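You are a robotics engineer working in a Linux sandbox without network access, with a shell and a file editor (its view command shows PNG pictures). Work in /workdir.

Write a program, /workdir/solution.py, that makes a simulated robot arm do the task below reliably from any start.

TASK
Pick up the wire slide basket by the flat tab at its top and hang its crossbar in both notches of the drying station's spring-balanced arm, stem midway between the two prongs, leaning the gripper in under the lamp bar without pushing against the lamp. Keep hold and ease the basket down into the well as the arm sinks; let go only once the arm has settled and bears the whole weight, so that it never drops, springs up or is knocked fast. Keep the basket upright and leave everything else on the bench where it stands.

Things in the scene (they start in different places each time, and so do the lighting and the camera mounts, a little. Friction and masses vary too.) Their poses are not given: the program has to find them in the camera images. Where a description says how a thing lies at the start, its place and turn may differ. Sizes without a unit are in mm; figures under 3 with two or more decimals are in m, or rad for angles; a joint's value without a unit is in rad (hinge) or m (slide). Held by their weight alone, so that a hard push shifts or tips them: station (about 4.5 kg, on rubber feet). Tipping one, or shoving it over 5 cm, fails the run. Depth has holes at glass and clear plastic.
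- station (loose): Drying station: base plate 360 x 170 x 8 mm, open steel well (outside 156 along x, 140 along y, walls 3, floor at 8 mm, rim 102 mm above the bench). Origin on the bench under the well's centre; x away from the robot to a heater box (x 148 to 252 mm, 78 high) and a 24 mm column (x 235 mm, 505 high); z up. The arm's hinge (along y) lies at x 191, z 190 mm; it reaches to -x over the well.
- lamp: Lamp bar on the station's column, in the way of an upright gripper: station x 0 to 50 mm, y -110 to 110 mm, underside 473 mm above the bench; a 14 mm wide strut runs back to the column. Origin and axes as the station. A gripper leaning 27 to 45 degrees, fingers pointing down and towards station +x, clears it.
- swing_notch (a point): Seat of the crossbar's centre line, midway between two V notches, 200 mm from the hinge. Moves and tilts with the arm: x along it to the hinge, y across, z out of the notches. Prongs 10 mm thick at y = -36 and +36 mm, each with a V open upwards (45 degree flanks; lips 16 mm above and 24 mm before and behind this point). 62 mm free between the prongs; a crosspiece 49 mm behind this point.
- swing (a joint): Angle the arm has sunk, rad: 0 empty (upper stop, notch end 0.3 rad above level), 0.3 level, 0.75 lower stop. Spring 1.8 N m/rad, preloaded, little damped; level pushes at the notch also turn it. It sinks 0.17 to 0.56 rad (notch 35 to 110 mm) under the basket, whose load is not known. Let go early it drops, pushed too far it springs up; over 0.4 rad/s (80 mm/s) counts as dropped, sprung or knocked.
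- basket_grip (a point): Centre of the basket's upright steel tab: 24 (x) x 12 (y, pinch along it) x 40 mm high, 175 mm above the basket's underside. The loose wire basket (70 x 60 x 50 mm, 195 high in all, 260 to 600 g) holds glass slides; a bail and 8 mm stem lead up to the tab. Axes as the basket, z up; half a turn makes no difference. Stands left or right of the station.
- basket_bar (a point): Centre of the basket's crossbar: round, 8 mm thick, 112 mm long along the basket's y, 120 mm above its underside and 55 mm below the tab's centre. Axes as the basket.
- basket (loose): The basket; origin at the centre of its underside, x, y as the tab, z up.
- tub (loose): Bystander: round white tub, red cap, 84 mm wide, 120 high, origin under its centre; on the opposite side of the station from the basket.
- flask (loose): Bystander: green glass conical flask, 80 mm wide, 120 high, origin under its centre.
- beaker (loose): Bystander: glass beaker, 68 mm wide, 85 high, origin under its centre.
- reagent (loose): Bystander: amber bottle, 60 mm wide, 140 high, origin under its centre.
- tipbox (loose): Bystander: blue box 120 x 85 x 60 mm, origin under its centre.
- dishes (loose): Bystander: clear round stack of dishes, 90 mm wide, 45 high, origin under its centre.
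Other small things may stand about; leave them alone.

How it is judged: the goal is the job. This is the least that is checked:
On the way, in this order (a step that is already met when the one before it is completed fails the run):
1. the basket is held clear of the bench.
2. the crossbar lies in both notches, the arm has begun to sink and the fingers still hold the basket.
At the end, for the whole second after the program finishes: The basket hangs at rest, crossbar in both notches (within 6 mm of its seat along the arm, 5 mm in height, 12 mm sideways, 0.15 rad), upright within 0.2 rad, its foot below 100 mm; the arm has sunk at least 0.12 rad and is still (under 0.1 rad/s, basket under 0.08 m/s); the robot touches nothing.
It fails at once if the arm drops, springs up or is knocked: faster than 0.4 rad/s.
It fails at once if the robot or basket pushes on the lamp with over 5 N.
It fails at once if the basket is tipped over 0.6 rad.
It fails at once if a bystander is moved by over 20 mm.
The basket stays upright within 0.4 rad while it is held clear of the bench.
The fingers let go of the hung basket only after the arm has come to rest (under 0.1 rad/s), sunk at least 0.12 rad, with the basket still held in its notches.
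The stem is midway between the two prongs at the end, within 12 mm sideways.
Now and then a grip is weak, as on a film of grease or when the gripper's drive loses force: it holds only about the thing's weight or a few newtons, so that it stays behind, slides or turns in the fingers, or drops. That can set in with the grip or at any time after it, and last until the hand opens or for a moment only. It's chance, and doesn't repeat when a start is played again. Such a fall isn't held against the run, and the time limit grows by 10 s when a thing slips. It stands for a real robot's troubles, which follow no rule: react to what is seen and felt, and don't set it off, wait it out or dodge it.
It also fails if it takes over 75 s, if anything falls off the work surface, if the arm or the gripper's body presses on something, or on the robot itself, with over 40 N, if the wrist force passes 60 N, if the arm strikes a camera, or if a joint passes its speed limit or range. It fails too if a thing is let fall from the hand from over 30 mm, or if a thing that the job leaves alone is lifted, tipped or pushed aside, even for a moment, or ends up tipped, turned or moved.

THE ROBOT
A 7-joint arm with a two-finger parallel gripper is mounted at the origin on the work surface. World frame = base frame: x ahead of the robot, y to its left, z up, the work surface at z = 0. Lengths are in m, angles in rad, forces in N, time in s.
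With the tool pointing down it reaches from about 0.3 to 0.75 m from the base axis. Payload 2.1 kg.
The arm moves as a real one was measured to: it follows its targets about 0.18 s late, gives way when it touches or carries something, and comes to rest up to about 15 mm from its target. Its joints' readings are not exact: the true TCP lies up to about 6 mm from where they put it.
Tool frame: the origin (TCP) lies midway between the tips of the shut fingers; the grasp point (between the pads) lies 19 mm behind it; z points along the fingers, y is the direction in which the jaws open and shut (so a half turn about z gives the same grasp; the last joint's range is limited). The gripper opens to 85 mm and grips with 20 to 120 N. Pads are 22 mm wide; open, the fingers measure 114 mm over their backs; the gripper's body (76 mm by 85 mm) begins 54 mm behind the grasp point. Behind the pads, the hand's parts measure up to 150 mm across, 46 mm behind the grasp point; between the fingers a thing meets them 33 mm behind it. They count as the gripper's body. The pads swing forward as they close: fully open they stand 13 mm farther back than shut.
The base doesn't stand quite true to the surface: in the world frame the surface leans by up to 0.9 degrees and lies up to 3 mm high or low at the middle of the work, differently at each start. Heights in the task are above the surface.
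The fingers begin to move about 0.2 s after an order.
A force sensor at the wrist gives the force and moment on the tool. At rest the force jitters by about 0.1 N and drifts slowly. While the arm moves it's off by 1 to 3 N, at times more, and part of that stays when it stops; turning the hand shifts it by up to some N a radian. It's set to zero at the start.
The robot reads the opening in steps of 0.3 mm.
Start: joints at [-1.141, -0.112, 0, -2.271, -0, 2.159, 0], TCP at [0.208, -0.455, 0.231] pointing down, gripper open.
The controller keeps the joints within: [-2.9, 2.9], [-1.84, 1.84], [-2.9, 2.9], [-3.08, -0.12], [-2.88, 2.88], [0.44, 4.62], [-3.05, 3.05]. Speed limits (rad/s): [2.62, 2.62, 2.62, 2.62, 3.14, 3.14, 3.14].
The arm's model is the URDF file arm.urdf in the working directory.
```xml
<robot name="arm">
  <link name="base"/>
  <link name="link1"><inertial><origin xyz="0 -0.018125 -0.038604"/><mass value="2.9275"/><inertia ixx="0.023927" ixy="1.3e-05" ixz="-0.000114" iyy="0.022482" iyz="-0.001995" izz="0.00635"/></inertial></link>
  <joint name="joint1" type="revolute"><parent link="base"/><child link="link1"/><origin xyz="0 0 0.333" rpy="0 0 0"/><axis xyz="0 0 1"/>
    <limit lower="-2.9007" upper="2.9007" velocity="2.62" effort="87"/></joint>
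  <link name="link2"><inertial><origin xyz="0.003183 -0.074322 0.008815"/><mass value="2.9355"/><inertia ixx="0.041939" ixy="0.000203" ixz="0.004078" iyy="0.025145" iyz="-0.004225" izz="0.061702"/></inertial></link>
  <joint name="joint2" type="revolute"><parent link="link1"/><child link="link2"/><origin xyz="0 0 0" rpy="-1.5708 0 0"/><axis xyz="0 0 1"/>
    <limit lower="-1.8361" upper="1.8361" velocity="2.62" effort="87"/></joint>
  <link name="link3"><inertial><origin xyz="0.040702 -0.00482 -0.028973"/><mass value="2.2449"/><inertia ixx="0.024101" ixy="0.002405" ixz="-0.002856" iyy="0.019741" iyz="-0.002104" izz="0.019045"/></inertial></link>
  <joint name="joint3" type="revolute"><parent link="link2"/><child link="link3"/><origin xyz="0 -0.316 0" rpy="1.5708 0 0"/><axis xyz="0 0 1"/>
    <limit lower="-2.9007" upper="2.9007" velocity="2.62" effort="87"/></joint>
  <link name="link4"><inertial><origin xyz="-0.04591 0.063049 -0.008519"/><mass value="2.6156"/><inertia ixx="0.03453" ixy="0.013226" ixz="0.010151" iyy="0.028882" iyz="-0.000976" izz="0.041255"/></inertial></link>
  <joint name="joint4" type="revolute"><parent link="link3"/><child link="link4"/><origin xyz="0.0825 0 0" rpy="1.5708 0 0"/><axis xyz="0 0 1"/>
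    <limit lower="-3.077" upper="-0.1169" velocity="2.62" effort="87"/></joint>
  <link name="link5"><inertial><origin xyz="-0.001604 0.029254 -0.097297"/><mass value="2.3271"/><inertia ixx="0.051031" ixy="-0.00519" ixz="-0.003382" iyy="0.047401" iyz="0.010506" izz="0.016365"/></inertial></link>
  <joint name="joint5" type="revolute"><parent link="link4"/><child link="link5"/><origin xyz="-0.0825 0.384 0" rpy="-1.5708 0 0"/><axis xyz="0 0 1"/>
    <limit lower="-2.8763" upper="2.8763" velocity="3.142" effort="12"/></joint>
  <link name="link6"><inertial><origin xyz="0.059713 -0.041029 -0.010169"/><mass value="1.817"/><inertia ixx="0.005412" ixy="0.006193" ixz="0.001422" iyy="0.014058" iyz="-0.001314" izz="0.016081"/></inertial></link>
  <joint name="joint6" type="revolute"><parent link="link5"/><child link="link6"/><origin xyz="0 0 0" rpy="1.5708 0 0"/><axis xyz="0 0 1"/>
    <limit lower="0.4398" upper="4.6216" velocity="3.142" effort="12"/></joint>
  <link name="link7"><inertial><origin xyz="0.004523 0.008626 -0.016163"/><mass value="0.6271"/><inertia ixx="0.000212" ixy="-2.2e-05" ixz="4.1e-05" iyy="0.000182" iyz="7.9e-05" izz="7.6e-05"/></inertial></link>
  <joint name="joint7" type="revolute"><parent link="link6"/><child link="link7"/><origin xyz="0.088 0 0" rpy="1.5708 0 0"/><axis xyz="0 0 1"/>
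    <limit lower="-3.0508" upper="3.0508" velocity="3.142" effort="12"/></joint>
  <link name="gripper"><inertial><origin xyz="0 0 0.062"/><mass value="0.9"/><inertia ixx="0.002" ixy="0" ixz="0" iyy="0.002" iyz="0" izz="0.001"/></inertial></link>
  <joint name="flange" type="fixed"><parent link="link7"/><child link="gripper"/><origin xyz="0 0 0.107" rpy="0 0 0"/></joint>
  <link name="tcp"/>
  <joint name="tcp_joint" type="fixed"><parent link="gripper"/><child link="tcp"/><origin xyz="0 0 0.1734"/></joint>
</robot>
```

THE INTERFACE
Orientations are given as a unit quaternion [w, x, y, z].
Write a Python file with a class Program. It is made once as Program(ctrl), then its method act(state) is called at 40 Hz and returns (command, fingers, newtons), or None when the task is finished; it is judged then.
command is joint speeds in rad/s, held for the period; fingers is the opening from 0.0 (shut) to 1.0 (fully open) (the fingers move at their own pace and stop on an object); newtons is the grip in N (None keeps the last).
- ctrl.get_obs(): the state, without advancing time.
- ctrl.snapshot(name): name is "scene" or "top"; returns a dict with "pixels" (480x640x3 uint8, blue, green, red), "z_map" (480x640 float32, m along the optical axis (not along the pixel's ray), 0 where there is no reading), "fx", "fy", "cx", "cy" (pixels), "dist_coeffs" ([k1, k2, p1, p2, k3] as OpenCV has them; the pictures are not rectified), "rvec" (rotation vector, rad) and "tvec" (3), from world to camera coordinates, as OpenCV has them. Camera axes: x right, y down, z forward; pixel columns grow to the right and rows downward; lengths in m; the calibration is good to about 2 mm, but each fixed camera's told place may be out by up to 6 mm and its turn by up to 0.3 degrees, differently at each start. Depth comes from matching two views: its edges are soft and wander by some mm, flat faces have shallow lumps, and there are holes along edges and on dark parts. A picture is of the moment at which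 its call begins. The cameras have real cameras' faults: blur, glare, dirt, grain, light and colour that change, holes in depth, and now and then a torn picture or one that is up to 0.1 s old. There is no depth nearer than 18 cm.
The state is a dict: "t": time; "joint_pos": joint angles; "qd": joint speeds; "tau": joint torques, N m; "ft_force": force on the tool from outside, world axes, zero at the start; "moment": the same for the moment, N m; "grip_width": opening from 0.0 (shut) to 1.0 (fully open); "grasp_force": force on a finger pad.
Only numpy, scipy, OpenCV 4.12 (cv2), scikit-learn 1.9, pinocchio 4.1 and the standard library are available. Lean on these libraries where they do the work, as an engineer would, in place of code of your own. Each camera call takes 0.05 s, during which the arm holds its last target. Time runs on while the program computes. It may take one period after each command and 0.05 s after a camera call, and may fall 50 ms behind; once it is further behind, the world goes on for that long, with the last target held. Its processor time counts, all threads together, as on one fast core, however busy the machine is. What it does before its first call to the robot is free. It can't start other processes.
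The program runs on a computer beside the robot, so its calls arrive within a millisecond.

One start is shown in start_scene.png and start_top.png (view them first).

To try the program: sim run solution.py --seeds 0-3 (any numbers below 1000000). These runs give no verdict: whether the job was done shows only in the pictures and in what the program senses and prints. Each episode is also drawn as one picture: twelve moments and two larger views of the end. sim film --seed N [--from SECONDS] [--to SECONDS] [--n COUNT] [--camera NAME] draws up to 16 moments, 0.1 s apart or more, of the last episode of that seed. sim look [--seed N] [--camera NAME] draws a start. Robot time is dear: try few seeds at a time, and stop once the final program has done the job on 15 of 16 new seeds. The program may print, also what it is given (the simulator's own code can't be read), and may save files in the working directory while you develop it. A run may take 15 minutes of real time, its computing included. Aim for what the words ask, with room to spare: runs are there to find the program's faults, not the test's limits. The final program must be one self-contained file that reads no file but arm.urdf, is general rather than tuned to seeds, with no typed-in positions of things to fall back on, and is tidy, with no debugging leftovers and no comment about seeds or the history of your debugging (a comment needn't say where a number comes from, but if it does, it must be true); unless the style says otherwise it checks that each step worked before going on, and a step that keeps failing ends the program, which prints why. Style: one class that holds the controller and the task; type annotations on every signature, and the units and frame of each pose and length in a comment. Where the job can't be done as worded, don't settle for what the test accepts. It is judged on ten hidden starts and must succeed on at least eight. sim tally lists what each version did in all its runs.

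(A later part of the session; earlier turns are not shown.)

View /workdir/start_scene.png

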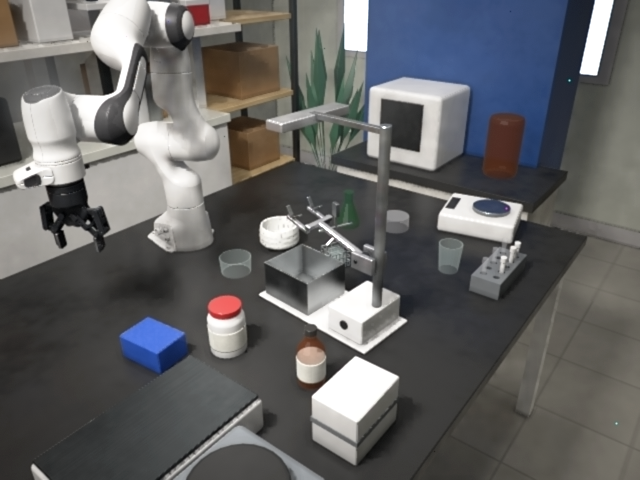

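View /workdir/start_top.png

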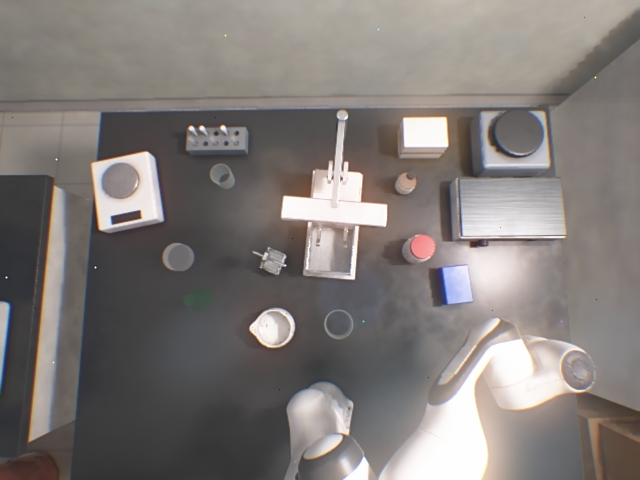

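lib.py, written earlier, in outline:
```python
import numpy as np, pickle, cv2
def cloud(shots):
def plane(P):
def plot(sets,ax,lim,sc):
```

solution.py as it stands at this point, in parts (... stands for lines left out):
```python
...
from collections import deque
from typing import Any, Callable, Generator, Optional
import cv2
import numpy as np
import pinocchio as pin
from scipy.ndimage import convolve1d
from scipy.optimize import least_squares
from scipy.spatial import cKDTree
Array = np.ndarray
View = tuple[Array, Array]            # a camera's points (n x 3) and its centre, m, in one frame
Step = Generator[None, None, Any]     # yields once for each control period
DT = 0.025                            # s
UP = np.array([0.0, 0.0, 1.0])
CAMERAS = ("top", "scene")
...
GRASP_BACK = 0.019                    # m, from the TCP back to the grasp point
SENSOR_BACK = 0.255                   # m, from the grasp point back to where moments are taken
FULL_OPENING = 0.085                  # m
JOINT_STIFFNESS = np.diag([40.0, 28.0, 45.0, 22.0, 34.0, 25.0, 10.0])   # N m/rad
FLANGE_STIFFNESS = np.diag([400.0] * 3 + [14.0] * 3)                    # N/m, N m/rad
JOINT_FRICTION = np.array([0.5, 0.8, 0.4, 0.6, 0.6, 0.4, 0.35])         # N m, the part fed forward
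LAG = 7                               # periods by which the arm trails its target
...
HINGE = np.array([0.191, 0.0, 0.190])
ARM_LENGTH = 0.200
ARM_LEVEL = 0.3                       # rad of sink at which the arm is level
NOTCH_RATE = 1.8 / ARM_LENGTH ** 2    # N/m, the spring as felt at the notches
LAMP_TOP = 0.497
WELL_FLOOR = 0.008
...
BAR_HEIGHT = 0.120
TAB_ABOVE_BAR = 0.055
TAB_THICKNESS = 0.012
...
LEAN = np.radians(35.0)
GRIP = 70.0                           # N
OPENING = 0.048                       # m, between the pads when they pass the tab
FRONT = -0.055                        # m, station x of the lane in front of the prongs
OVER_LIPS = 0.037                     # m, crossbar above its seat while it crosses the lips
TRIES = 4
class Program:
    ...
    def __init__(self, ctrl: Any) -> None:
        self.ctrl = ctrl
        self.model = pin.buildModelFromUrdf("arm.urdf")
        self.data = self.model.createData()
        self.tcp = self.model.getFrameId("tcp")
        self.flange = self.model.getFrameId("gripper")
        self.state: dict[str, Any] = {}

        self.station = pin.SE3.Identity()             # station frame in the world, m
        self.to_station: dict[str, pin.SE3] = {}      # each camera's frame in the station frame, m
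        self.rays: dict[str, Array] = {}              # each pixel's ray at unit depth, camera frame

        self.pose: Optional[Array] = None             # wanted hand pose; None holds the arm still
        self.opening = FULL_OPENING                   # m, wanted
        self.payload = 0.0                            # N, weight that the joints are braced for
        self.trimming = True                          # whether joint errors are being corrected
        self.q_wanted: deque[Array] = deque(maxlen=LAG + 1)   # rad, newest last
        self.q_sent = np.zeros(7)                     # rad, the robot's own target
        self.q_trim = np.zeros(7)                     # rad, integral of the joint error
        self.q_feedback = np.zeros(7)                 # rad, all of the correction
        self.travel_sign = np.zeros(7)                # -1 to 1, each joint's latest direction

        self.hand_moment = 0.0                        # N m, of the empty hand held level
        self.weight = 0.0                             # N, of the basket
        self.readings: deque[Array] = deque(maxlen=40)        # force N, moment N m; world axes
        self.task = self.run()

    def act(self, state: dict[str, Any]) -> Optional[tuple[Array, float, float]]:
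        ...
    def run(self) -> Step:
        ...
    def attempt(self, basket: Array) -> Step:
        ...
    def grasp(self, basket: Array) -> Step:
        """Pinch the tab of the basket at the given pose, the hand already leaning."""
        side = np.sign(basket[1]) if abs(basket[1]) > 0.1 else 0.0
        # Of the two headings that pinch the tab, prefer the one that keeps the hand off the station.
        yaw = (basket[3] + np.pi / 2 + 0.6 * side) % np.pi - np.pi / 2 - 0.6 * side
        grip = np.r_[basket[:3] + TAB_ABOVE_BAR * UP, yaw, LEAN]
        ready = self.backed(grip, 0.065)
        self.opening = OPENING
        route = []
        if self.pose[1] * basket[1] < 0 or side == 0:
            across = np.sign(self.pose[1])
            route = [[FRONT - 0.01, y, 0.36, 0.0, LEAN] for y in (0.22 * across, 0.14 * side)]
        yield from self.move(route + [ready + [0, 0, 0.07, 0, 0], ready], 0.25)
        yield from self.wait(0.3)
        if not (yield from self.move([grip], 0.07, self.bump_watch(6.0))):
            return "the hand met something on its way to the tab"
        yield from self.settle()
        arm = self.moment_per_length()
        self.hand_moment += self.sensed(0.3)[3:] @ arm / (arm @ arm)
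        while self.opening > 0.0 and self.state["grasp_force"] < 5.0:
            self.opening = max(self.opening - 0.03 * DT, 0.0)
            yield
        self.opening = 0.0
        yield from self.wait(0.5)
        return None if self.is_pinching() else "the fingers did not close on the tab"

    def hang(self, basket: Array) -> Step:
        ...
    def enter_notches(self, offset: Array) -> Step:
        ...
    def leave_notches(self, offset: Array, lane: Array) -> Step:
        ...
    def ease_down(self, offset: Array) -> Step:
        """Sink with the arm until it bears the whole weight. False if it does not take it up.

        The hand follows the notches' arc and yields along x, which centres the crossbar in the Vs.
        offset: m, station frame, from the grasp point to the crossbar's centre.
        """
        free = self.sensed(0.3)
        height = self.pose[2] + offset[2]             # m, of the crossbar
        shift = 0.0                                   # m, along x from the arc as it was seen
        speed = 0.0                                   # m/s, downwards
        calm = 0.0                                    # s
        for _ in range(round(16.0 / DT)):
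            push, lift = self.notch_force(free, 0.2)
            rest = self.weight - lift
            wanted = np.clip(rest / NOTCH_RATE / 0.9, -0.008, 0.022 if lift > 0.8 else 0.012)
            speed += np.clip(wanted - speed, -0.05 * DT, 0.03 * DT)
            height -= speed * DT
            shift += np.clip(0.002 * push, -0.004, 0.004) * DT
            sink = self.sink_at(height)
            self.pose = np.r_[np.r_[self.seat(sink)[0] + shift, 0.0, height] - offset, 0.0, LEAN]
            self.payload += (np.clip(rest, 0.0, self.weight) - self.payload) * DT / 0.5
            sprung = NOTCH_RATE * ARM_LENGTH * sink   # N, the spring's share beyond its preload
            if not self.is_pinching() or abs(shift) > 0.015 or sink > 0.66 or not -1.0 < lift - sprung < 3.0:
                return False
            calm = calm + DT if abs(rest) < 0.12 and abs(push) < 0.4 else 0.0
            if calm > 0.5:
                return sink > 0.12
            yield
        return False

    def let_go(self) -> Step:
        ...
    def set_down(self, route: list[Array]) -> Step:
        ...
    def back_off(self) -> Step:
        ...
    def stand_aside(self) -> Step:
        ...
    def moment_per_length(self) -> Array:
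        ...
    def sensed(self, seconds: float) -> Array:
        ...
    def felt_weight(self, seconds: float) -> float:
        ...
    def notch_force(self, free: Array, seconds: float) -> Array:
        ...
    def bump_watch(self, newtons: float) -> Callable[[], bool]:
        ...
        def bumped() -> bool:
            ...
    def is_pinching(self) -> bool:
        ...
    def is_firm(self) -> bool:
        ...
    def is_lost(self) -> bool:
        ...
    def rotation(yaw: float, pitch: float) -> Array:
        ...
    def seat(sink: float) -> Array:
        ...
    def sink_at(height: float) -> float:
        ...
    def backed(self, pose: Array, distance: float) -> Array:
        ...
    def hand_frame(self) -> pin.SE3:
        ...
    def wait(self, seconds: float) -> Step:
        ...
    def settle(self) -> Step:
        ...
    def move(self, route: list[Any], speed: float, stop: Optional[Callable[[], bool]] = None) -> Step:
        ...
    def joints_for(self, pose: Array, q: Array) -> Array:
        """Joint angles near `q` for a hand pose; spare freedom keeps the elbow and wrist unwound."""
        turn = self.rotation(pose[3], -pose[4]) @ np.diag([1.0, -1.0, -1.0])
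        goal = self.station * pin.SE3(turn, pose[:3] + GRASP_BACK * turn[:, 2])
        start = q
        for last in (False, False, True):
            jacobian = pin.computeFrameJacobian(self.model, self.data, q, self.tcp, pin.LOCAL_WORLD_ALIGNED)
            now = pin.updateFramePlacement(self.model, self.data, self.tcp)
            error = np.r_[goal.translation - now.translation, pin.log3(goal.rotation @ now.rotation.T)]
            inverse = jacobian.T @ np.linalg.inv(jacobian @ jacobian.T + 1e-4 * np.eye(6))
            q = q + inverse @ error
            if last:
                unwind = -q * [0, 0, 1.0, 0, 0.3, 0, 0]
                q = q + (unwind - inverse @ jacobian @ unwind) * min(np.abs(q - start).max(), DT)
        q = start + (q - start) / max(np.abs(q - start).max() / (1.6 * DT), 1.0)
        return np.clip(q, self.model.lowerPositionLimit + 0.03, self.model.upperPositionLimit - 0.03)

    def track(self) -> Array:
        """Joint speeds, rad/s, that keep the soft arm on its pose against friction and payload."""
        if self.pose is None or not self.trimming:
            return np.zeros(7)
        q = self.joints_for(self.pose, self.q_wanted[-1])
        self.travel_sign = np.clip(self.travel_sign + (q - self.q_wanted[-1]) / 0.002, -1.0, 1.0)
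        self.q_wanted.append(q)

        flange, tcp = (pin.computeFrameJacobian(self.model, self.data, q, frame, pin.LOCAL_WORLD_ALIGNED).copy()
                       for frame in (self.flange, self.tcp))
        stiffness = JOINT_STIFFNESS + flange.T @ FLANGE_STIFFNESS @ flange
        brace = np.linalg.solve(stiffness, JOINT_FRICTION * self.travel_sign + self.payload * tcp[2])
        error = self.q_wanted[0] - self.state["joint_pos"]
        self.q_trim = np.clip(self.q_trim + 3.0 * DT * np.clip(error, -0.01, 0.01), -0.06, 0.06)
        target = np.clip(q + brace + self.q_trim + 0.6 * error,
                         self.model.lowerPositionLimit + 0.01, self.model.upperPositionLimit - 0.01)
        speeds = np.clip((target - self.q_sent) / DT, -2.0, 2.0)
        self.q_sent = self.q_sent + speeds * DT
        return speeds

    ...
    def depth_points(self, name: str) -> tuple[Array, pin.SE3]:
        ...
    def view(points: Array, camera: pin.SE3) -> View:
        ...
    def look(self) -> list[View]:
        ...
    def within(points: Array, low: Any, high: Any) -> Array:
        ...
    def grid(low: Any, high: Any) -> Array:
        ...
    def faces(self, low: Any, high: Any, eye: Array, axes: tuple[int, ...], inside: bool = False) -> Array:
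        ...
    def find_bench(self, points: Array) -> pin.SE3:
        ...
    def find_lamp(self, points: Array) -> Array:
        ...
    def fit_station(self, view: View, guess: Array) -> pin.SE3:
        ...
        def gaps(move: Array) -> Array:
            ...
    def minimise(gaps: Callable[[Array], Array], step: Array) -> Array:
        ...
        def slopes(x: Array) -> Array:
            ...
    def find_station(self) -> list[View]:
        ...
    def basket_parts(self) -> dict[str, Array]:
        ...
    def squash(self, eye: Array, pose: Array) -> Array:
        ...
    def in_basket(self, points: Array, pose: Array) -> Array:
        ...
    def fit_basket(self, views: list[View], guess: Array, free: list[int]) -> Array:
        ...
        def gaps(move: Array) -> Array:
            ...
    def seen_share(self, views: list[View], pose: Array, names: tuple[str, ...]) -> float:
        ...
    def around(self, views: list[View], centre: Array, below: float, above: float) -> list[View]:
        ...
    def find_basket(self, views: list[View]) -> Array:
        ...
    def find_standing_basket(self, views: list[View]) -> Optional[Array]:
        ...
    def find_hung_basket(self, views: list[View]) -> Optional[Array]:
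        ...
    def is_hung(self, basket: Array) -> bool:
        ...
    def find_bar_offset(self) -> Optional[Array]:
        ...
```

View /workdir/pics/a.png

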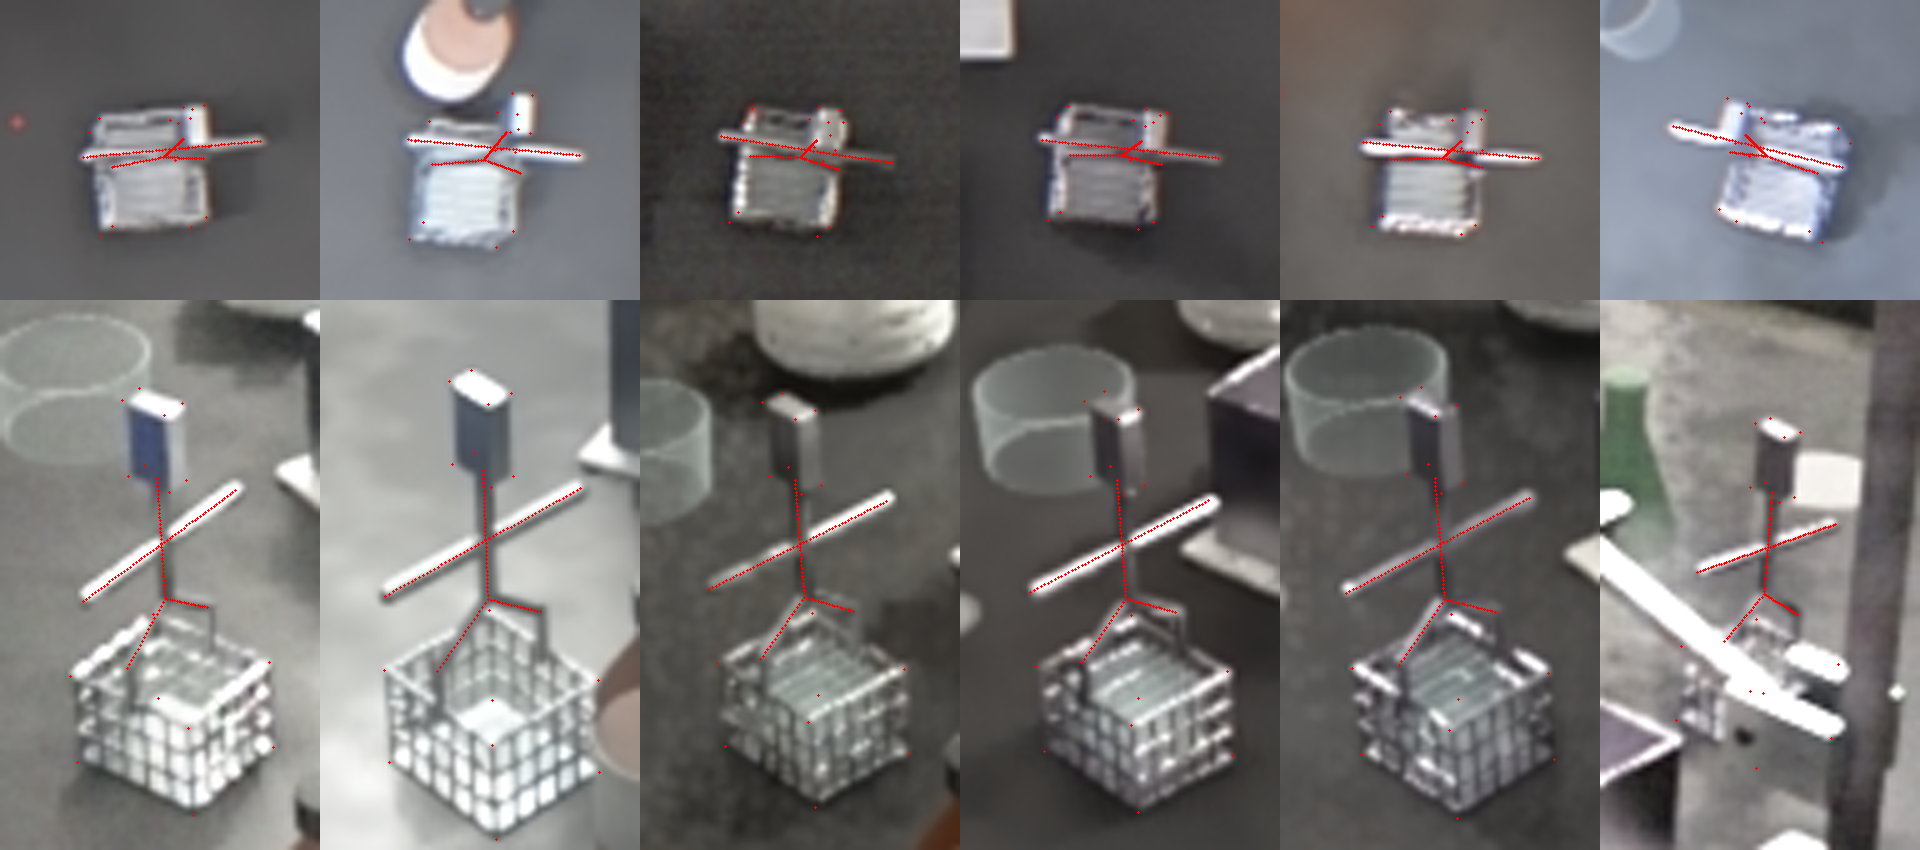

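```bash
cd /workdir; cat > plant.py <<'E'
import numpy as np,pinocchio as pin,itertools,sys
from solution import *
import solution
from lib import chart
np.set_printoptions(precision=3,suppress=True,linewidth=170)
class P(Program):
    def find_station(s):
        s.station=pin.SE3(s.rotation(s.sc[2],0),np.r_[s.sc[:2],0]);h=s.station.inverse()*s.hand_frame()
        s.pose=np.r_[h.translation,np.arctan2(h.rotation[1,0],h.rotation[0,0]),0];s.aside=s.pose.copy()
    def look(s):return None
    def find_basket(s,v):return np.r_[s.station.actInv(np.array([s.sc[0]+s.sc[3],s.sc[1]+s.sc[4],.12])),s.sc[5]-s.sc[2],0]
    def find_hung_basket(s,v):return 1
    def find_bar_offset(s):return np.array([.003,0,-.055])
def run(sc,W=5.8,fs=1.,plot=False):
    p=P(None);p.sc=sc;m=p.model;d=m.createData();q=np.array([-1.141,-.112,0,-2.271,0,2.159,0]);v=np.zeros(7);qc=q.copy();H=[qc]*4;t=0;fr=np.array([.72,1.15,.6,.9,.85,.56,.5])*fs;L=[];F=np.zeros(3);M=np.zeros(3);held=False;z0=None
    while t<75:
        st=dict(t=t,joint_pos=q.copy(),ft_force=F+np.random.randn(3)*.12,moment=M,grip_width=max(p.opening,.0115)/.085,grasp_force=float(np.clip((.0125-p.opening)*6e4,0,70)))
        r=p.act(st)
        if r is None:break
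        qc=qc+r[0]*DT;H.append(qc);J=pin.computeFrameJacobian(m,d,q,p.flange,pin.LOCAL_WORLD_ALIGNED).copy();K=JOINT_STIFFNESS+J.T@FLANGE_STIFFNESS@J;D=np.diag([4,6,5,5,3,2,1.])+J.T@np.diag([37]*3+[2]*3)@J
        A=pin.crba(m,d,q);A=np.triu(A)+np.triu(A,1).T+.1*np.eye(7);p.state=dict(joint_pos=q);h=p.hand_frame();g=p.station.actInv(h.translation);bar=g-.055*UP
        held=st['grasp_force']>.1;Fs=np.zeros(3)
        if held:
            z0=z0 or g[2];Fs[2]=-W*np.clip((g[2]-z0)/.001,0,1)
            if abs(g[1])<.03 and g[0]>-.02:
                s=p.sink_at(bar[2]);dx=bar[0]-p.seat(s)[0];dep=p.seat(0)[2]-bar[2]+abs(dx)
                R=np.clip(dep/.001,0,1)*.9+45*max(dep,0);Fs+=[-R*np.clip(dx/.0007,-.7,.7),0,R]
        F=p.station.rotation@Fs;lev=h.rotation[:,2]*.255-.055*UP;M=np.cross(lev,F)+1.41*np.cross(h.rotation[:,2],-UP);Mf=np.cross(lev-.1*h.rotation[:,2],F)
        for k in range(5):
            hh=DT/5;tau=K@(H[-4 if k>1 else -5]-q)+J.T@np.r_[F,Mf];B=A+hh*D;b=A@v+hh*tau
            for it in range(4):
                for j in range(7):
                    x=b[j]-B[j]@v+B[j,j]*v[j];v[j]=np.sign(x)*max(abs(x)-hh*fr[j],0)/B[j,j]
            q=q+hh*v
        t+=DT
        pin.framesForwardKinematics(m,d,p.q_wanted[0]);ref=(d.oMf[p.tcp]*pin.SE3(np.eye(3),-.019*UP)).translation
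        pin.framesForwardKinematics(m,d,q);pts=[(p.station.actInv(h.translation-k*h.rotation[:,2]),r_) for k,r_ in((.046,.06),(.1,.045),(.185,.088),(.26,.06))]+[(p.station.actInv(d.oMi[6].translation),.07),(p.station.actInv((d.oMi[6].translation+d.oMi[4].translation)/2),.08)]
        cl=min(np.linalg.norm(x-np.clip(x,[0,-.11,.473],[.05,.11,.497]))-r_ for x,r_ in pts)
        L.append(np.r_[t,q,v,(h.translation-ref)*1e3,cl,F,g,np.linalg.norm(g-p.pose[:3])])
    L=np.array(L);print(np.array(sc),'T %.1f'%t,'margin',np.minimum(L[:,1:8]-m.lowerPositionLimit,m.upperPositionLimit-L[:,1:8]).min(0),'v %.2f'%abs(L[:,8:15]).max(),'err',abs(L[:,15:18]).max(0),'lamp %.3f'%L[:,18].min())
    if plot:chart(L[:,0],[('q',L[:,1:8]),('v',L[:,8:15]),('e',L[:,15:18]),('F',L[:,19:22]),('g',L[:,22:25])],'pics/a.png',H=250)
if __name__=='__main__':
    run((.47,0,.04,.02,-.228,-.1),plot=True)
    for x,ya,(by,sy),bya in itertools.product((.455,.59),(-.26,.26),((-.22,.07),(.3,.07),(.22,-.07)),(-.3,.3)): run((x,sy,ya,-.05 if x<.5 else .05,by,bya))
E
time python plant.py | grep -v hangs
```

View /workdir/pics/a.png

```text
[ 0.47   0.     0.04   0.02  -0.228 -0.1  ] T 75.0 margin [1.76  0.936 2.579 0.144 1.529 1.349 1.501] v 1.20 err [ 9.844  8.848 10.423] lamp 0.018
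[ 0.455  0.07  -0.26  -0.05  -0.22  -0.3  ] T 42.7 margin [ 1.76   0.725  2.035 -0.004  2.525  1.271  2.453] v 0.82 err [ 8.07 11.97 10.81] lamp 0.019
[ 0.455  0.07  -0.26  -0.05  -0.22   0.3  ] T 37.2 margin [1.76  0.688 1.944 0.107 1.916 1.493 1.421] v 0.98 err [ 6.527 10.357 10.663] lamp 0.019
[ 0.455  0.07  -0.26  -0.05   0.3   -0.3  ] T 46.4 margin [1.76  0.627 1.213 0.1   2.494 1.488 1.957] v 0.84 err [ 7.541 12.212  5.918] lamp 0.019
[ 0.455  0.07  -0.26  -0.05   0.3    0.3  ] T 44.8 margin [1.76  0.627 1.307 0.1   2.481 1.462 2.153] v 1.10 err [ 7.541 12.212  8.963] lamp 0.019
[ 0.455 -0.07  -0.26  -0.05   0.22  -0.3  ] T 75.0 margin [1.76  0.792 1.73  0.11  2.416 1.36  2.306] v 0.76 err [ 6.731 10.523 10.758] lamp 0.019
[ 0.455 -0.07  -0.26  -0.05   0.22   0.3  ] T 75.0 margin [ 1.76   0.792  2.276 -0.001  2.376  1.267  2.403] v 0.97 err [ 8.149 10.523 14.009] lamp 0.019
[ 0.455  0.07   0.26  -0.05  -0.22  -0.3  ] T 75.0 margin [ 1.76   0.915  2.646 -0.004  2.413  1.271  2.37 ] v 0.82 err [ 8.07 11.97 10.81] lamp 0.019
[ 0.455  0.07   0.26  -0.05  -0.22   0.3  ] T 75.0 margin [1.76  0.896 2.37  0.127 1.916 1.363 1.421] v 0.70 err [ 6.527 10.357 10.663] lamp 0.018
[ 0.455  0.07   0.26  -0.05   0.3   -0.3  ] T 75.0 margin [1.76  0.755 1.215 0.115 2.277 1.358 2.048] v 1.34 err [10.728  8.984 10.121] lamp 0.019
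[ 0.455  0.07   0.26  -0.05   0.3    0.3  ] T 75.0 margin [1.76  0.757 1.265 0.11  2.256 1.35  2.048] v 0.98 err [10.728  8.984 10.203] lamp 0.019
[ 0.455 -0.07   0.26  -0.05   0.22  -0.3  ] T 42.4 margin [1.76  0.593 1.587 0.091 2.121 1.503 1.716] v 1.54 err [13.204 11.233 10.535] lamp 0.019
[ 0.455 -0.07   0.26  -0.05   0.22   0.3  ] T 40.3 margin [1.76  0.637 2.269 0.013 1.904 1.251 1.716] v 1.06 err [13.204 11.233 13.02 ] lamp 0.019
[ 0.59  0.07 -0.26  0.05 -0.22 -0.3 ] T 37.0 margin [1.76  1.295 2.213 0.415 1.738 1.483 1.665] v 1.07 err [10.609  7.977 11.599] lamp -0.010
[ 0.59  0.07 -0.26  0.05 -0.22  0.3 ] T 37.1 margin [1.76  1.272 1.991 0.414 1.718 1.699 1.615] v 0.89 err [10.263  7.062 12.202] lamp 0.019
[ 0.59  0.07 -0.26  0.05  0.3  -0.3 ] T 69.7 margin [1.221 1.033 0.733 0.382 1.723 1.518 1.655] v 1.68 err [10.327 13.597 35.976] lamp 0.019
[ 0.59  0.07 -0.26  0.05  0.3   0.3 ] T 40.7 margin [1.76  1.19  1.731 0.382 1.746 1.701 1.683] v 1.40 err [ 6.45   9.822 10.927] lamp 0.019
[ 0.59 -0.07 -0.26  0.05  0.22 -0.3 ] T 38.8 margin [1.76  1.326 1.636 0.469 1.549 1.508 1.451] v 1.68 err [ 8.69   7.739 17.231] lamp 0.019
[ 0.59 -0.07 -0.26  0.05  0.22  0.3 ] T 39.2 margin [1.76  1.326 2.17  0.472 1.958 1.439 2.106] v 1.39 err [ 9.806  7.739 10.649] lamp 0.019
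[ 0.59  0.07  0.26  0.05 -0.22 -0.3 ] T 38.1 margin [1.76  1.43  2.483 0.484 2.015 1.483 2.152] v 1.23 err [ 7.764  7.977 11.599] lamp 0.019
[ 0.59  0.07  0.26  0.05 -0.22  0.3 ] T 37.9 margin [1.76  1.423 2.567 0.486 1.89  1.491 1.615] v 0.79 err [ 9.505  7.062 12.202] lamp 0.019
[ 0.59  0.07  0.26  0.05  0.3  -0.3 ] T 41.4 margin [1.257 0.996 0.778 0.483 2.003 1.493 2.078] v 1.67 err [14.667  8.254 18.586] lamp 0.019
[0.59 0.07 0.26 0.05 0.3  0.3 ] T 39.8 margin [1.76  1.307 1.93  0.466 1.779 1.509 1.971] v 1.70 err [15.065  9.809 20.704] lamp 0.019
[ 0.59 -0.07  0.26  0.05  0.22 -0.3 ] T 41.6 margin [1.089 1.251 0.792 0.434 1.781 1.629 1.691] v 1.70 err [17.867  8.588  9.378] lamp 0.019
[ 0.59 -0.07  0.26  0.05  0.22  0.3 ] T 40.0 margin [1.76  1.262 2.294 0.424 1.774 1.439 1.686] v 1.01 err [17.867  8.444 10.432] lamp -0.010

real	0m35.239s
user	0m35.780s
sys	0m0.058s
```

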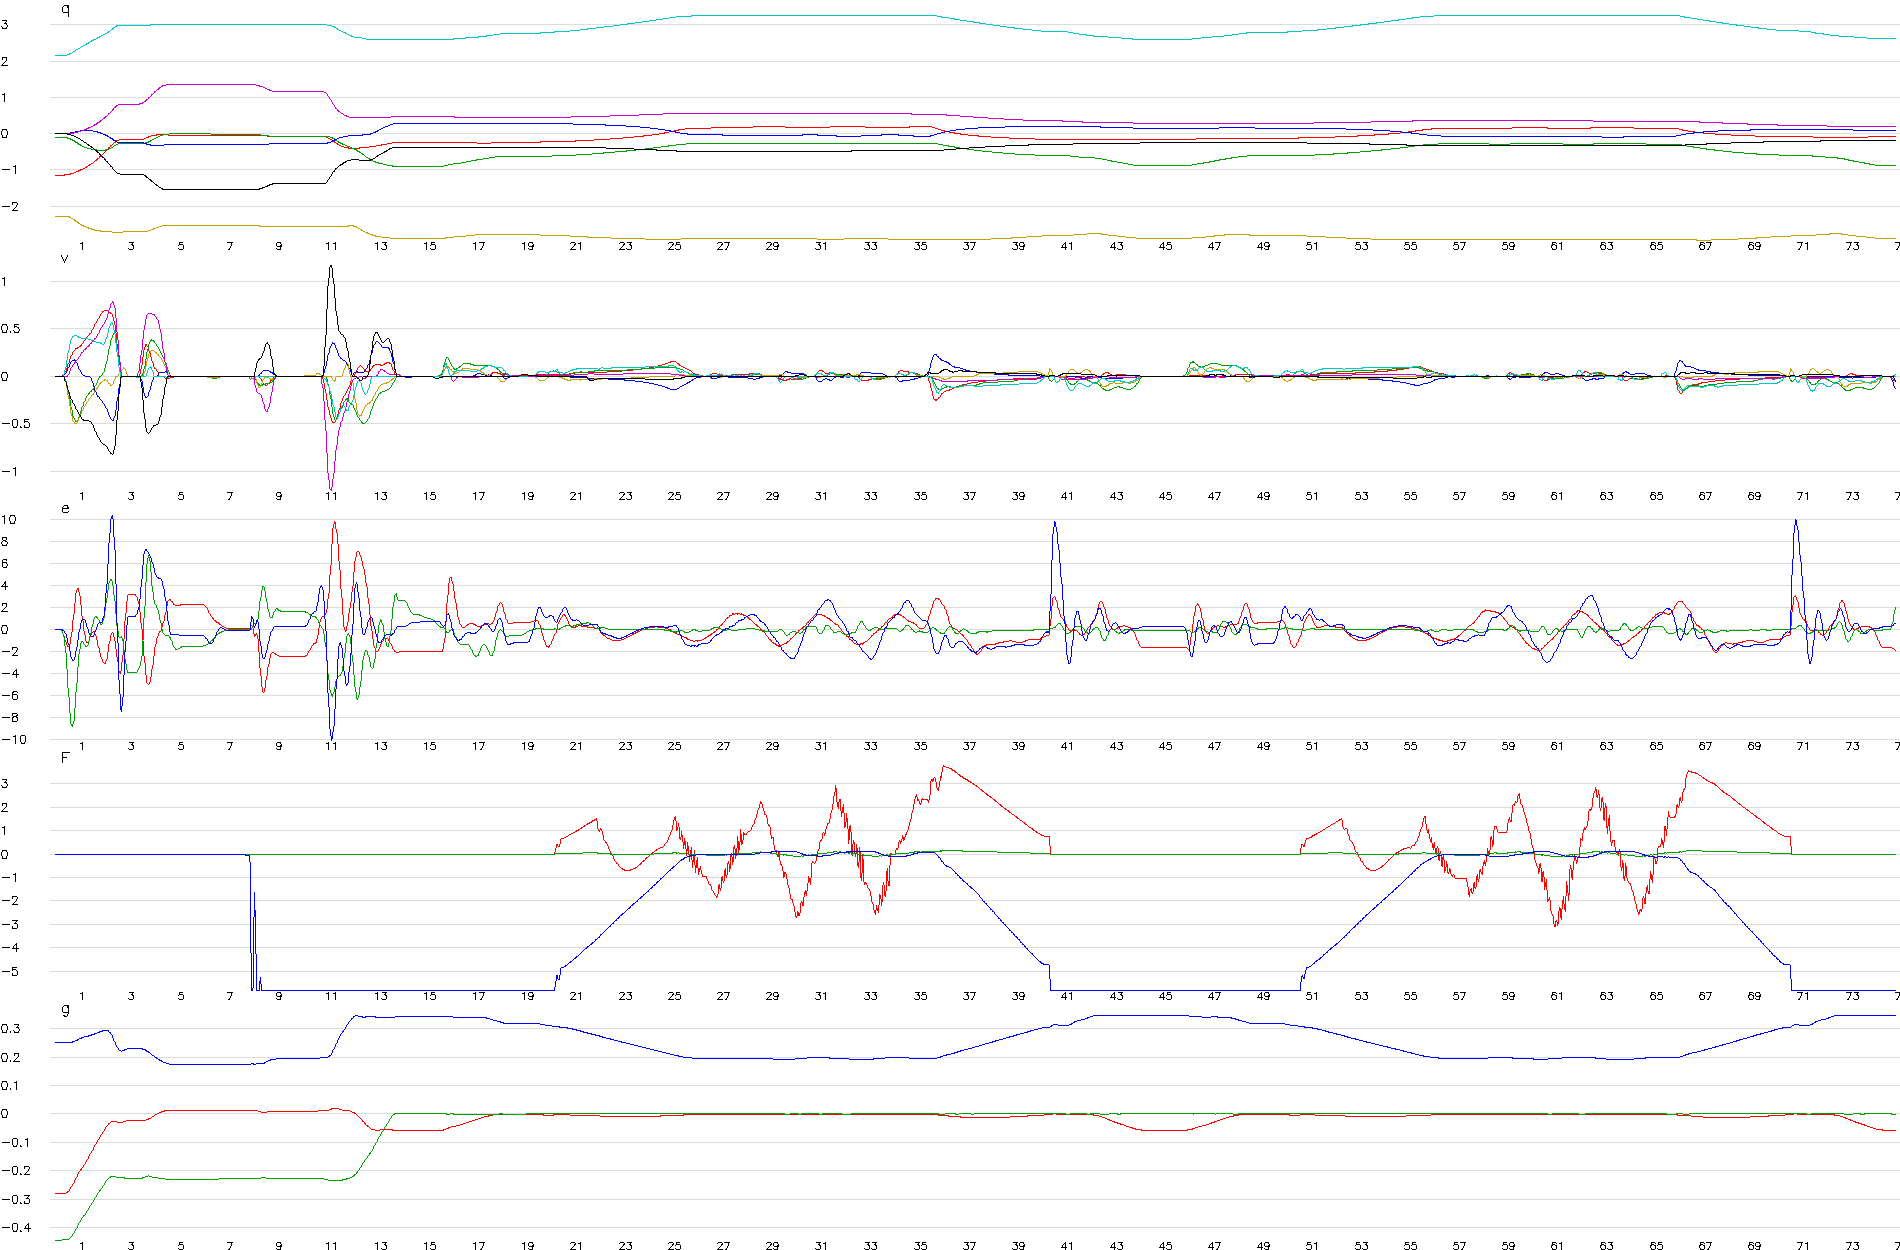

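```bash
cd /workdir; python - <<'E'
s=open('solution.py').read()
s=s.replace('''            shift += np.clip(0.002 * push, -0.004, 0.004) * DT
''','''            if lift > 0.8:                # the second term keeps the tracking from fighting the Vs
                shift += (np.clip(0.002 * push, -0.004, 0.004) - 2.5 * self.behind[0]) * DT
''')
s=s.replace('''        self.q_feedback = np.zeros(7)                 # rad, all of the correction
''','''        self.behind = np.zeros(3)                     # m, station frame, from the hand to where it is due
''')
s=s.replace('''        self.q_trim = np.clip(''','''        self.behind = tcp[:3] @ error @ self.station.rotation
        self.q_trim = np.clip(''')
s=s.replace('''        ready = self.backed(grip, 0.065)
''','''        ready = grip + [0, 0, 0.06, 0, 0] if side else self.backed(grip, 0.065)
''').replace("ready + [0, 0, 0.07, 0, 0], ready]","ready + [0, 0, 0.04, 0, 0], ready]")
s=s.replace("-q * [0, 0, 1.0, 0, 0.3, 0, 0]","-q * UNW").replace("TRIES = 4","TRIES = 4\nUNW=np.array([0,0,1,0,.3,0,0])")
open('solution.py','w').write(s)
s=open('plant.py').read()
s=s.replace("'lamp %.3f'%L[:,18].min())","'lamp %.3f'%L[:,18].min(),L[L[:,18].argmin(),[0,22,23,24]]);R=[t,abs(L[:,8:15]).max(),abs(L[:,15:18]).max(),L[:,18].min(),np.abs(np.diff(L[:,1:8],axis=0)).sum()]").replace("H=250)","H=250)\n    return R")
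open('plant.py','w').write(s)
E
cat > pl2.py <<'E'
from plant import *
import io,contextlib
solution.UNW[:]=eval(sys.argv[1])
with contextlib.redirect_stdout(io.StringIO()) as f:
    R=np.array([run((x,sy,ya,dx,by,bya)) for (x,dx),ya,(by,sy),bya in itertools.product(((.455,-.05),(.52,0),(.59,.05)),(-.26,.26),((-.22,.07),(-.3,-.05),(.3,.07),(.22,-.07)),(-.3,.3))])
open('log_%s.txt'%sys.argv[2],'w').write(f.getvalue())
print(sys.argv[1],R.mean(0),R.max(0),R.min(0))
E
export OMP_NUM_THREADS=1 OPENBLAS_NUM_THREADS=1
python pl2.py [0,0,0,0,0,0,0] a & python pl2.py [0,0,1,0,0,0,0] b & python pl2.py [0,0,1,0,.3,0,0] c & python pl2.py [0,0,3,0,.3,0,0] d; wait; grep -v hangs log_b.txt
```

```text
[0,0,3,0,.3,0,0] [37.709  1.209 12.022  0.018 17.606] [40.225  1.902 18.373  0.019 26.191] [34.975  0.579  8.08  -0.01  10.935]
[0,0,1,0,.3,0,0] [37.85   1.19  13.245  0.018 17.448] [41.825  1.779 39.488  0.019 25.424] [34.975  0.718  8.257 -0.01  10.406]
[0,0,1,0,0,0,0] [37.947  1.187 13.108  0.018 17.325] [42.35   1.821 36.692  0.02  24.525] [35.425  0.743  8.551 -0.01  10.405]
[0,0,0,0,0,0,0] [38.116  1.157 12.223  0.018 17.058] [40.575  1.77  25.744  0.02  26.102] [35.6    0.612  8.615 -0.01  10.309]
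[ 0.455  0.07  -0.26  -0.05  -0.22  -0.3  ] T 37.6 margin [1.76  0.721 2.002 0.043 2.496 1.269 2.533] v 0.79 err [ 8.014 11.233 11.783] lamp 0.019 [17.95  -0.002  0.001  0.324]
[ 0.455  0.07  -0.26  -0.05  -0.22   0.3  ] T 37.6 margin [1.76  0.66  1.861 0.116 1.841 1.508 1.367] v 0.95 err [ 6.506 10.013 10.327] lamp 0.019 [18.525 -0.002  0.002  0.323]
[ 0.455 -0.05  -0.26  -0.05  -0.3   -0.3  ] T 36.9 margin [1.76  0.811 2.334 0.066 1.562 1.389 1.442] v 1.32 err [6.603 8.895 9.904] lamp 0.019 [18.025 -0.001 -0.     0.323]
[ 0.455 -0.05  -0.26  -0.05  -0.3    0.3  ] T 35.8 margin [1.76  0.755 2.204 0.086 1.897 1.399 1.108] v 1.37 err [5.743 7.472 8.551] lamp 0.018 [17.175 -0.001 -0.     0.323]
[ 0.455  0.07  -0.26  -0.05   0.3   -0.3  ] T 40.2 margin [1.76  0.624 1.214 0.101 2.459 1.495 2.039] v 0.84 err [ 7.298 12.211  6.506] lamp 0.019 [20.375 -0.001  0.001  0.324]
[ 0.455  0.07  -0.26  -0.05   0.3    0.3  ] T 37.6 margin [1.76  0.624 1.287 0.101 2.459 1.459 2.208] v 1.01 err [ 7.298 12.211  8.166] lamp 0.019 [18.775 -0.001  0.001  0.324]
[ 0.455 -0.07  -0.26  -0.05   0.22  -0.3  ] T 38.1 margin [1.76  0.787 1.675 0.045 2.381 1.369 2.397] v 0.74 err [ 6.374 10.523 10.752] lamp 0.019 [19.275 -0.001  0.001  0.324]
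[ 0.455 -0.07  -0.26  -0.05   0.22   0.3  ] T 38.6 margin [1.76  0.787 2.237 0.046 2.238 1.261 2.397] v 0.87 err [ 6.4   10.523 13.485] lamp 0.019 [19.85  -0.001  0.001  0.323]
[ 0.455  0.07   0.26  -0.05  -0.22  -0.3  ] T 37.6 margin [1.76  0.918 2.693 0.043 2.258 1.269 2.329] v 0.79 err [ 8.014 11.233 11.783] lamp 0.019 [18.175 -0.001 -0.     0.323]
[ 0.455  0.07   0.26  -0.05  -0.22   0.3  ] T 36.9 margin [1.76  0.879 2.475 0.095 1.795 1.426 1.367] v 0.77 err [ 6.506 10.013 10.327] lamp 0.019 [18.    -0.001 -0.     0.324]
[ 0.455 -0.05   0.26  -0.05  -0.3   -0.3  ] T 36.7 margin [1.76  0.953 2.677 0.151 1.562 1.666 1.442] v 1.32 err [6.603 8.895 9.904] lamp 0.019 [18.075 -0.001 -0.     0.323]
[ 0.455 -0.05   0.26  -0.05  -0.3    0.3  ] T 35.9 margin [1.76  0.933 2.562 0.163 1.57  1.713 1.108] v 1.37 err [5.81  6.896 8.551] lamp 0.019 [16.75  -0.001 -0.     0.323]
[ 0.455  0.07   0.26  -0.05   0.3   -0.3  ] T 39.5 margin [1.76  0.739 1.224 0.06  2.213 1.378 2.038] v 1.19 err [11.057  8.984  5.738] lamp 0.019 [20.95  -0.001  0.     0.323]
[ 0.455  0.07   0.26  -0.05   0.3    0.3  ] T 41.3 margin [1.76  0.741 1.225 0.052 2.18  1.368 2.038] v 0.90 err [11.057  8.984  7.784] lamp 0.019 [20.15  -0.001  0.     0.323]
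[ 0.455 -0.07   0.26  -0.05   0.22  -0.3  ] T 39.6 margin [1.76  0.612 1.497 0.105 1.956 1.559 1.71 ] v 1.35 err [13.353 11.17   7.453] lamp 0.019 [20.5   -0.001 -0.     0.325]
[ 0.455 -0.07   0.26  -0.05   0.22   0.3  ] T 42.3 margin [1.67  0.643 1.677 0.116 0.468 0.569 0.21 ] v 1.82 err [13.353 11.17  11.712] lamp 0.020 [20.025 -0.002 -0.001  0.324]
[ 0.52  0.07 -0.26  0.   -0.22 -0.3 ] T 36.2 margin [1.76  1.019 1.766 0.24  2.537 1.313 2.284] v 0.87 err [ 8.116  9.088 12.165] lamp 0.019 [17.4   -0.001  0.001  0.323]
[ 0.52  0.07 -0.26  0.   -0.22  0.3 ] T 37.4 margin [1.76  0.966 1.657 0.251 1.662 1.485 1.351] v 0.95 err [ 8.125  8.33  12.082] lamp 0.019 [17.875 -0.001  0.001  0.324]
[ 0.52 -0.05 -0.26  0.   -0.3  -0.3 ] T 36.9 margin [1.76  1.108 2.037 0.235 1.825 1.392 1.797] v 1.05 err [ 7.009  7.42  10.539] lamp 0.019 [18.025 -0.001  0.001  0.322]
[ 0.52 -0.05 -0.26  0.   -0.3   0.3 ] T 36.0 margin [1.76  1.064 1.966 0.247 1.931 1.394 1.294] v 1.15 err [7.921 7.352 9.629] lamp 0.019 [17.275 -0.001  0.001  0.323]
[ 0.52  0.07 -0.26  0.    0.3  -0.3 ] T 38.4 margin [1.667 0.939 0.969 0.232 2.52  1.491 2.023] v 1.22 err [ 5.96  11.061  6.825] lamp 0.019 [19.525 -0.001  0.001  0.323]
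[ 0.52  0.07 -0.26  0.    0.3   0.3 ] T 39.9 margin [1.32  0.939 0.652 0.232 2.493 1.482 2.192] v 1.73 err [ 7.317 11.061 22.905] lamp 0.019 [20.925 -0.001  0.001  0.323]
[ 0.52 -0.07 -0.26  0.    0.22 -0.3 ] T 38.2 margin [1.746 1.066 1.343 0.238 2.492 1.389 2.178] v 0.91 err [6.009 9.087 8.556] lamp 0.019 [19.05  -0.001  0.     0.322]
[ 0.52 -0.07 -0.26  0.    0.22  0.3 ] T 39.2 margin [1.76  1.066 2.196 0.238 1.544 1.363 1.863] v 1.77 err [ 9.849  9.087 11.987] lamp 0.019 [20.05  -0.001  0.     0.322]
[ 0.52  0.07  0.26  0.   -0.22 -0.3 ] T 37.1 margin [1.76  1.187 2.334 0.269 1.855 1.313 2.043] v 0.91 err [ 7.415  9.088 12.165] lamp 0.018 [18.425 -0.001  0.     0.322]
[ 0.52  0.07  0.26  0.   -0.22  0.3 ] T 36.8 margin [1.76  1.159 2.508 0.285 1.662 1.471 1.351] v 0.95 err [ 6.663  8.33  12.082] lamp 0.018 [18.275 -0.001  0.     0.322]
[ 0.52 -0.05  0.26  0.   -0.3  -0.3 ] T 37.3 margin [1.76  1.209 2.663 0.34  1.656 1.589 1.608] v 1.05 err [ 6.295  6.621 10.539] lamp 0.019 [18.425 -0.001 -0.     0.323]
[ 0.52 -0.05  0.26  0.   -0.3   0.3 ] T 35.7 margin [1.76  1.193 2.55  0.348 1.639 1.679 1.294] v 1.15 err [6.235 7.536 9.629] lamp 0.019 [16.8   -0.001 -0.     0.322]
[ 0.52  0.07  0.26  0.    0.3  -0.3 ] T 40.6 margin [1.723 1.02  1.025 0.264 1.91  1.436 2.041] v 1.31 err [12.864  8.098  7.664] lamp 0.019 [21.45  -0.001 -0.     0.323]
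[0.52 0.07 0.26 0.   0.3  0.3 ] T 39.3 margin [1.359 1.031 0.667 0.264 1.916 1.432 2.041] v 1.71 err [12.874  9.612 12.416] lamp 0.019 [20.8   -0.001  0.     0.322]
[ 0.52 -0.07  0.26  0.    0.22 -0.3 ] T 39.5 margin [1.743 0.955 1.249 0.244 1.758 1.569 1.635] v 1.47 err [14.893  9.731  7.809] lamp 0.019 [20.6   -0.001 -0.001  0.323]
[ 0.52 -0.07  0.26  0.    0.22  0.3 ] T 39.3 margin [1.76  0.97  2.224 0.25  1.598 1.353 1.625] v 1.26 err [15.576  9.731 11.344] lamp 0.018 [14.325  0.048  0.203  0.342]
[ 0.59  0.07 -0.26  0.05 -0.22 -0.3 ] T 35.9 margin [1.76  1.293 2.237 0.412 1.744 1.477 1.669] v 0.75 err [9.812 7.418 9.983] lamp -0.010 [11.8    0.074 -0.183  0.346]
[ 0.59  0.07 -0.26  0.05 -0.22  0.3 ] T 37.1 margin [1.76  1.26  1.835 0.417 1.698 1.68  1.635] v 0.84 err [10.396  6.842 10.781] lamp 0.019 [18.45  -0.001  0.001  0.322]
[ 0.59 -0.05 -0.26  0.05 -0.3  -0.3 ] T 35.4 margin [1.76  1.357 2.147 0.463 1.794 1.541 1.937] v 1.00 err [8.871 6.484 9.318] lamp 0.019 [16.45  -0.001  0.001  0.321]
[ 0.59 -0.05 -0.26  0.05 -0.3   0.3 ] T 37.4 margin [1.76  1.344 1.997 0.459 1.789 1.537 1.594] v 1.15 err [10.259  6.911 10.661] lamp 0.019 [18.525 -0.001  0.001  0.322]
[ 0.59  0.07 -0.26  0.05  0.3  -0.3 ] T 38.5 margin [1.212 1.041 0.73  0.382 2.464 1.526 1.954] v 1.67 err [14.784 16.218 36.692] lamp 0.019 [19.85  -0.002  0.001  0.323]
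[ 0.59  0.07 -0.26  0.05  0.3   0.3 ] T 40.0 margin [1.76  1.189 1.622 0.382 1.636 1.705 1.681] v 1.73 err [11.534 12.283 19.079] lamp 0.019 [21.225 -0.001  0.001  0.321]
[ 0.59 -0.07 -0.26  0.05  0.22 -0.3 ] T 38.1 margin [1.76  1.323 1.663 0.47  1.548 1.511 1.451] v 1.71 err [12.182  9.26  19.083] lamp 0.019 [19.875 -0.001  0.     0.321]
[ 0.59 -0.07 -0.26  0.05  0.22  0.3 ] T 37.3 margin [1.76  1.323 2.123 0.469 1.95  1.444 2.102] v 1.08 err [7.18  7.739 9.812] lamp 0.019 [18.5   -0.001  0.     0.321]
[ 0.59  0.07  0.26  0.05 -0.22 -0.3 ] T 36.4 margin [1.76  1.429 2.503 0.487 2.024 1.477 2.159] v 1.23 err [6.557 7.418 9.983] lamp 0.019 [17.925 -0.001  0.     0.321]
[ 0.59  0.07  0.26  0.05 -0.22  0.3 ] T 37.5 margin [1.76  1.416 2.5   0.492 1.926 1.488 1.635] v 0.79 err [ 9.762  6.842 10.781] lamp 0.019 [18.75  -0.001  0.     0.321]
[ 0.59 -0.05  0.26  0.05 -0.3  -0.3 ] T 35.9 margin [1.76  1.399 2.504 0.55  1.818 1.57  1.751] v 0.78 err [6.083 4.172 9.318] lamp 0.019 [17.25  -0.001 -0.001  0.321]
[ 0.59 -0.05  0.26  0.05 -0.3   0.3 ] T 37.4 margin [1.76  1.349 2.525 0.55  1.821 1.654 1.594] v 0.82 err [ 7.973  7.457 10.661] lamp 0.019 [18.625 -0.001 -0.     0.321]
[ 0.59  0.07  0.26  0.05  0.3  -0.3 ] T 39.1 margin [1.262 0.987 0.791 0.491 2.041 1.491 2.075] v 1.65 err [16.186 10.798 23.525] lamp 0.019 [20.625 -0.001  0.001  0.321]
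[0.59 0.07 0.26 0.05 0.3  0.3 ] T 38.9 margin [1.76  1.3   1.871 0.466 1.744 1.507 1.953] v 1.71 err [15.575 13.522 25.066] lamp 0.019 [19.925 -0.001 -0.     0.321]
[ 0.59 -0.07  0.26  0.05  0.22 -0.3 ] T 38.3 margin [1.108 1.251 0.803 0.439 1.793 1.629 1.7  ] v 1.68 err [17.888  8.371 12.501] lamp 0.019 [19.85  -0.001 -0.001  0.321]
[ 0.59 -0.07  0.26  0.05  0.22  0.3 ] T 37.7 margin [1.76  1.258 2.26  0.429 1.785 1.441 1.694] v 1.51 err [17.889  8.371  7.864] lamp -0.010 [13.4    0.078  0.188  0.346]
```

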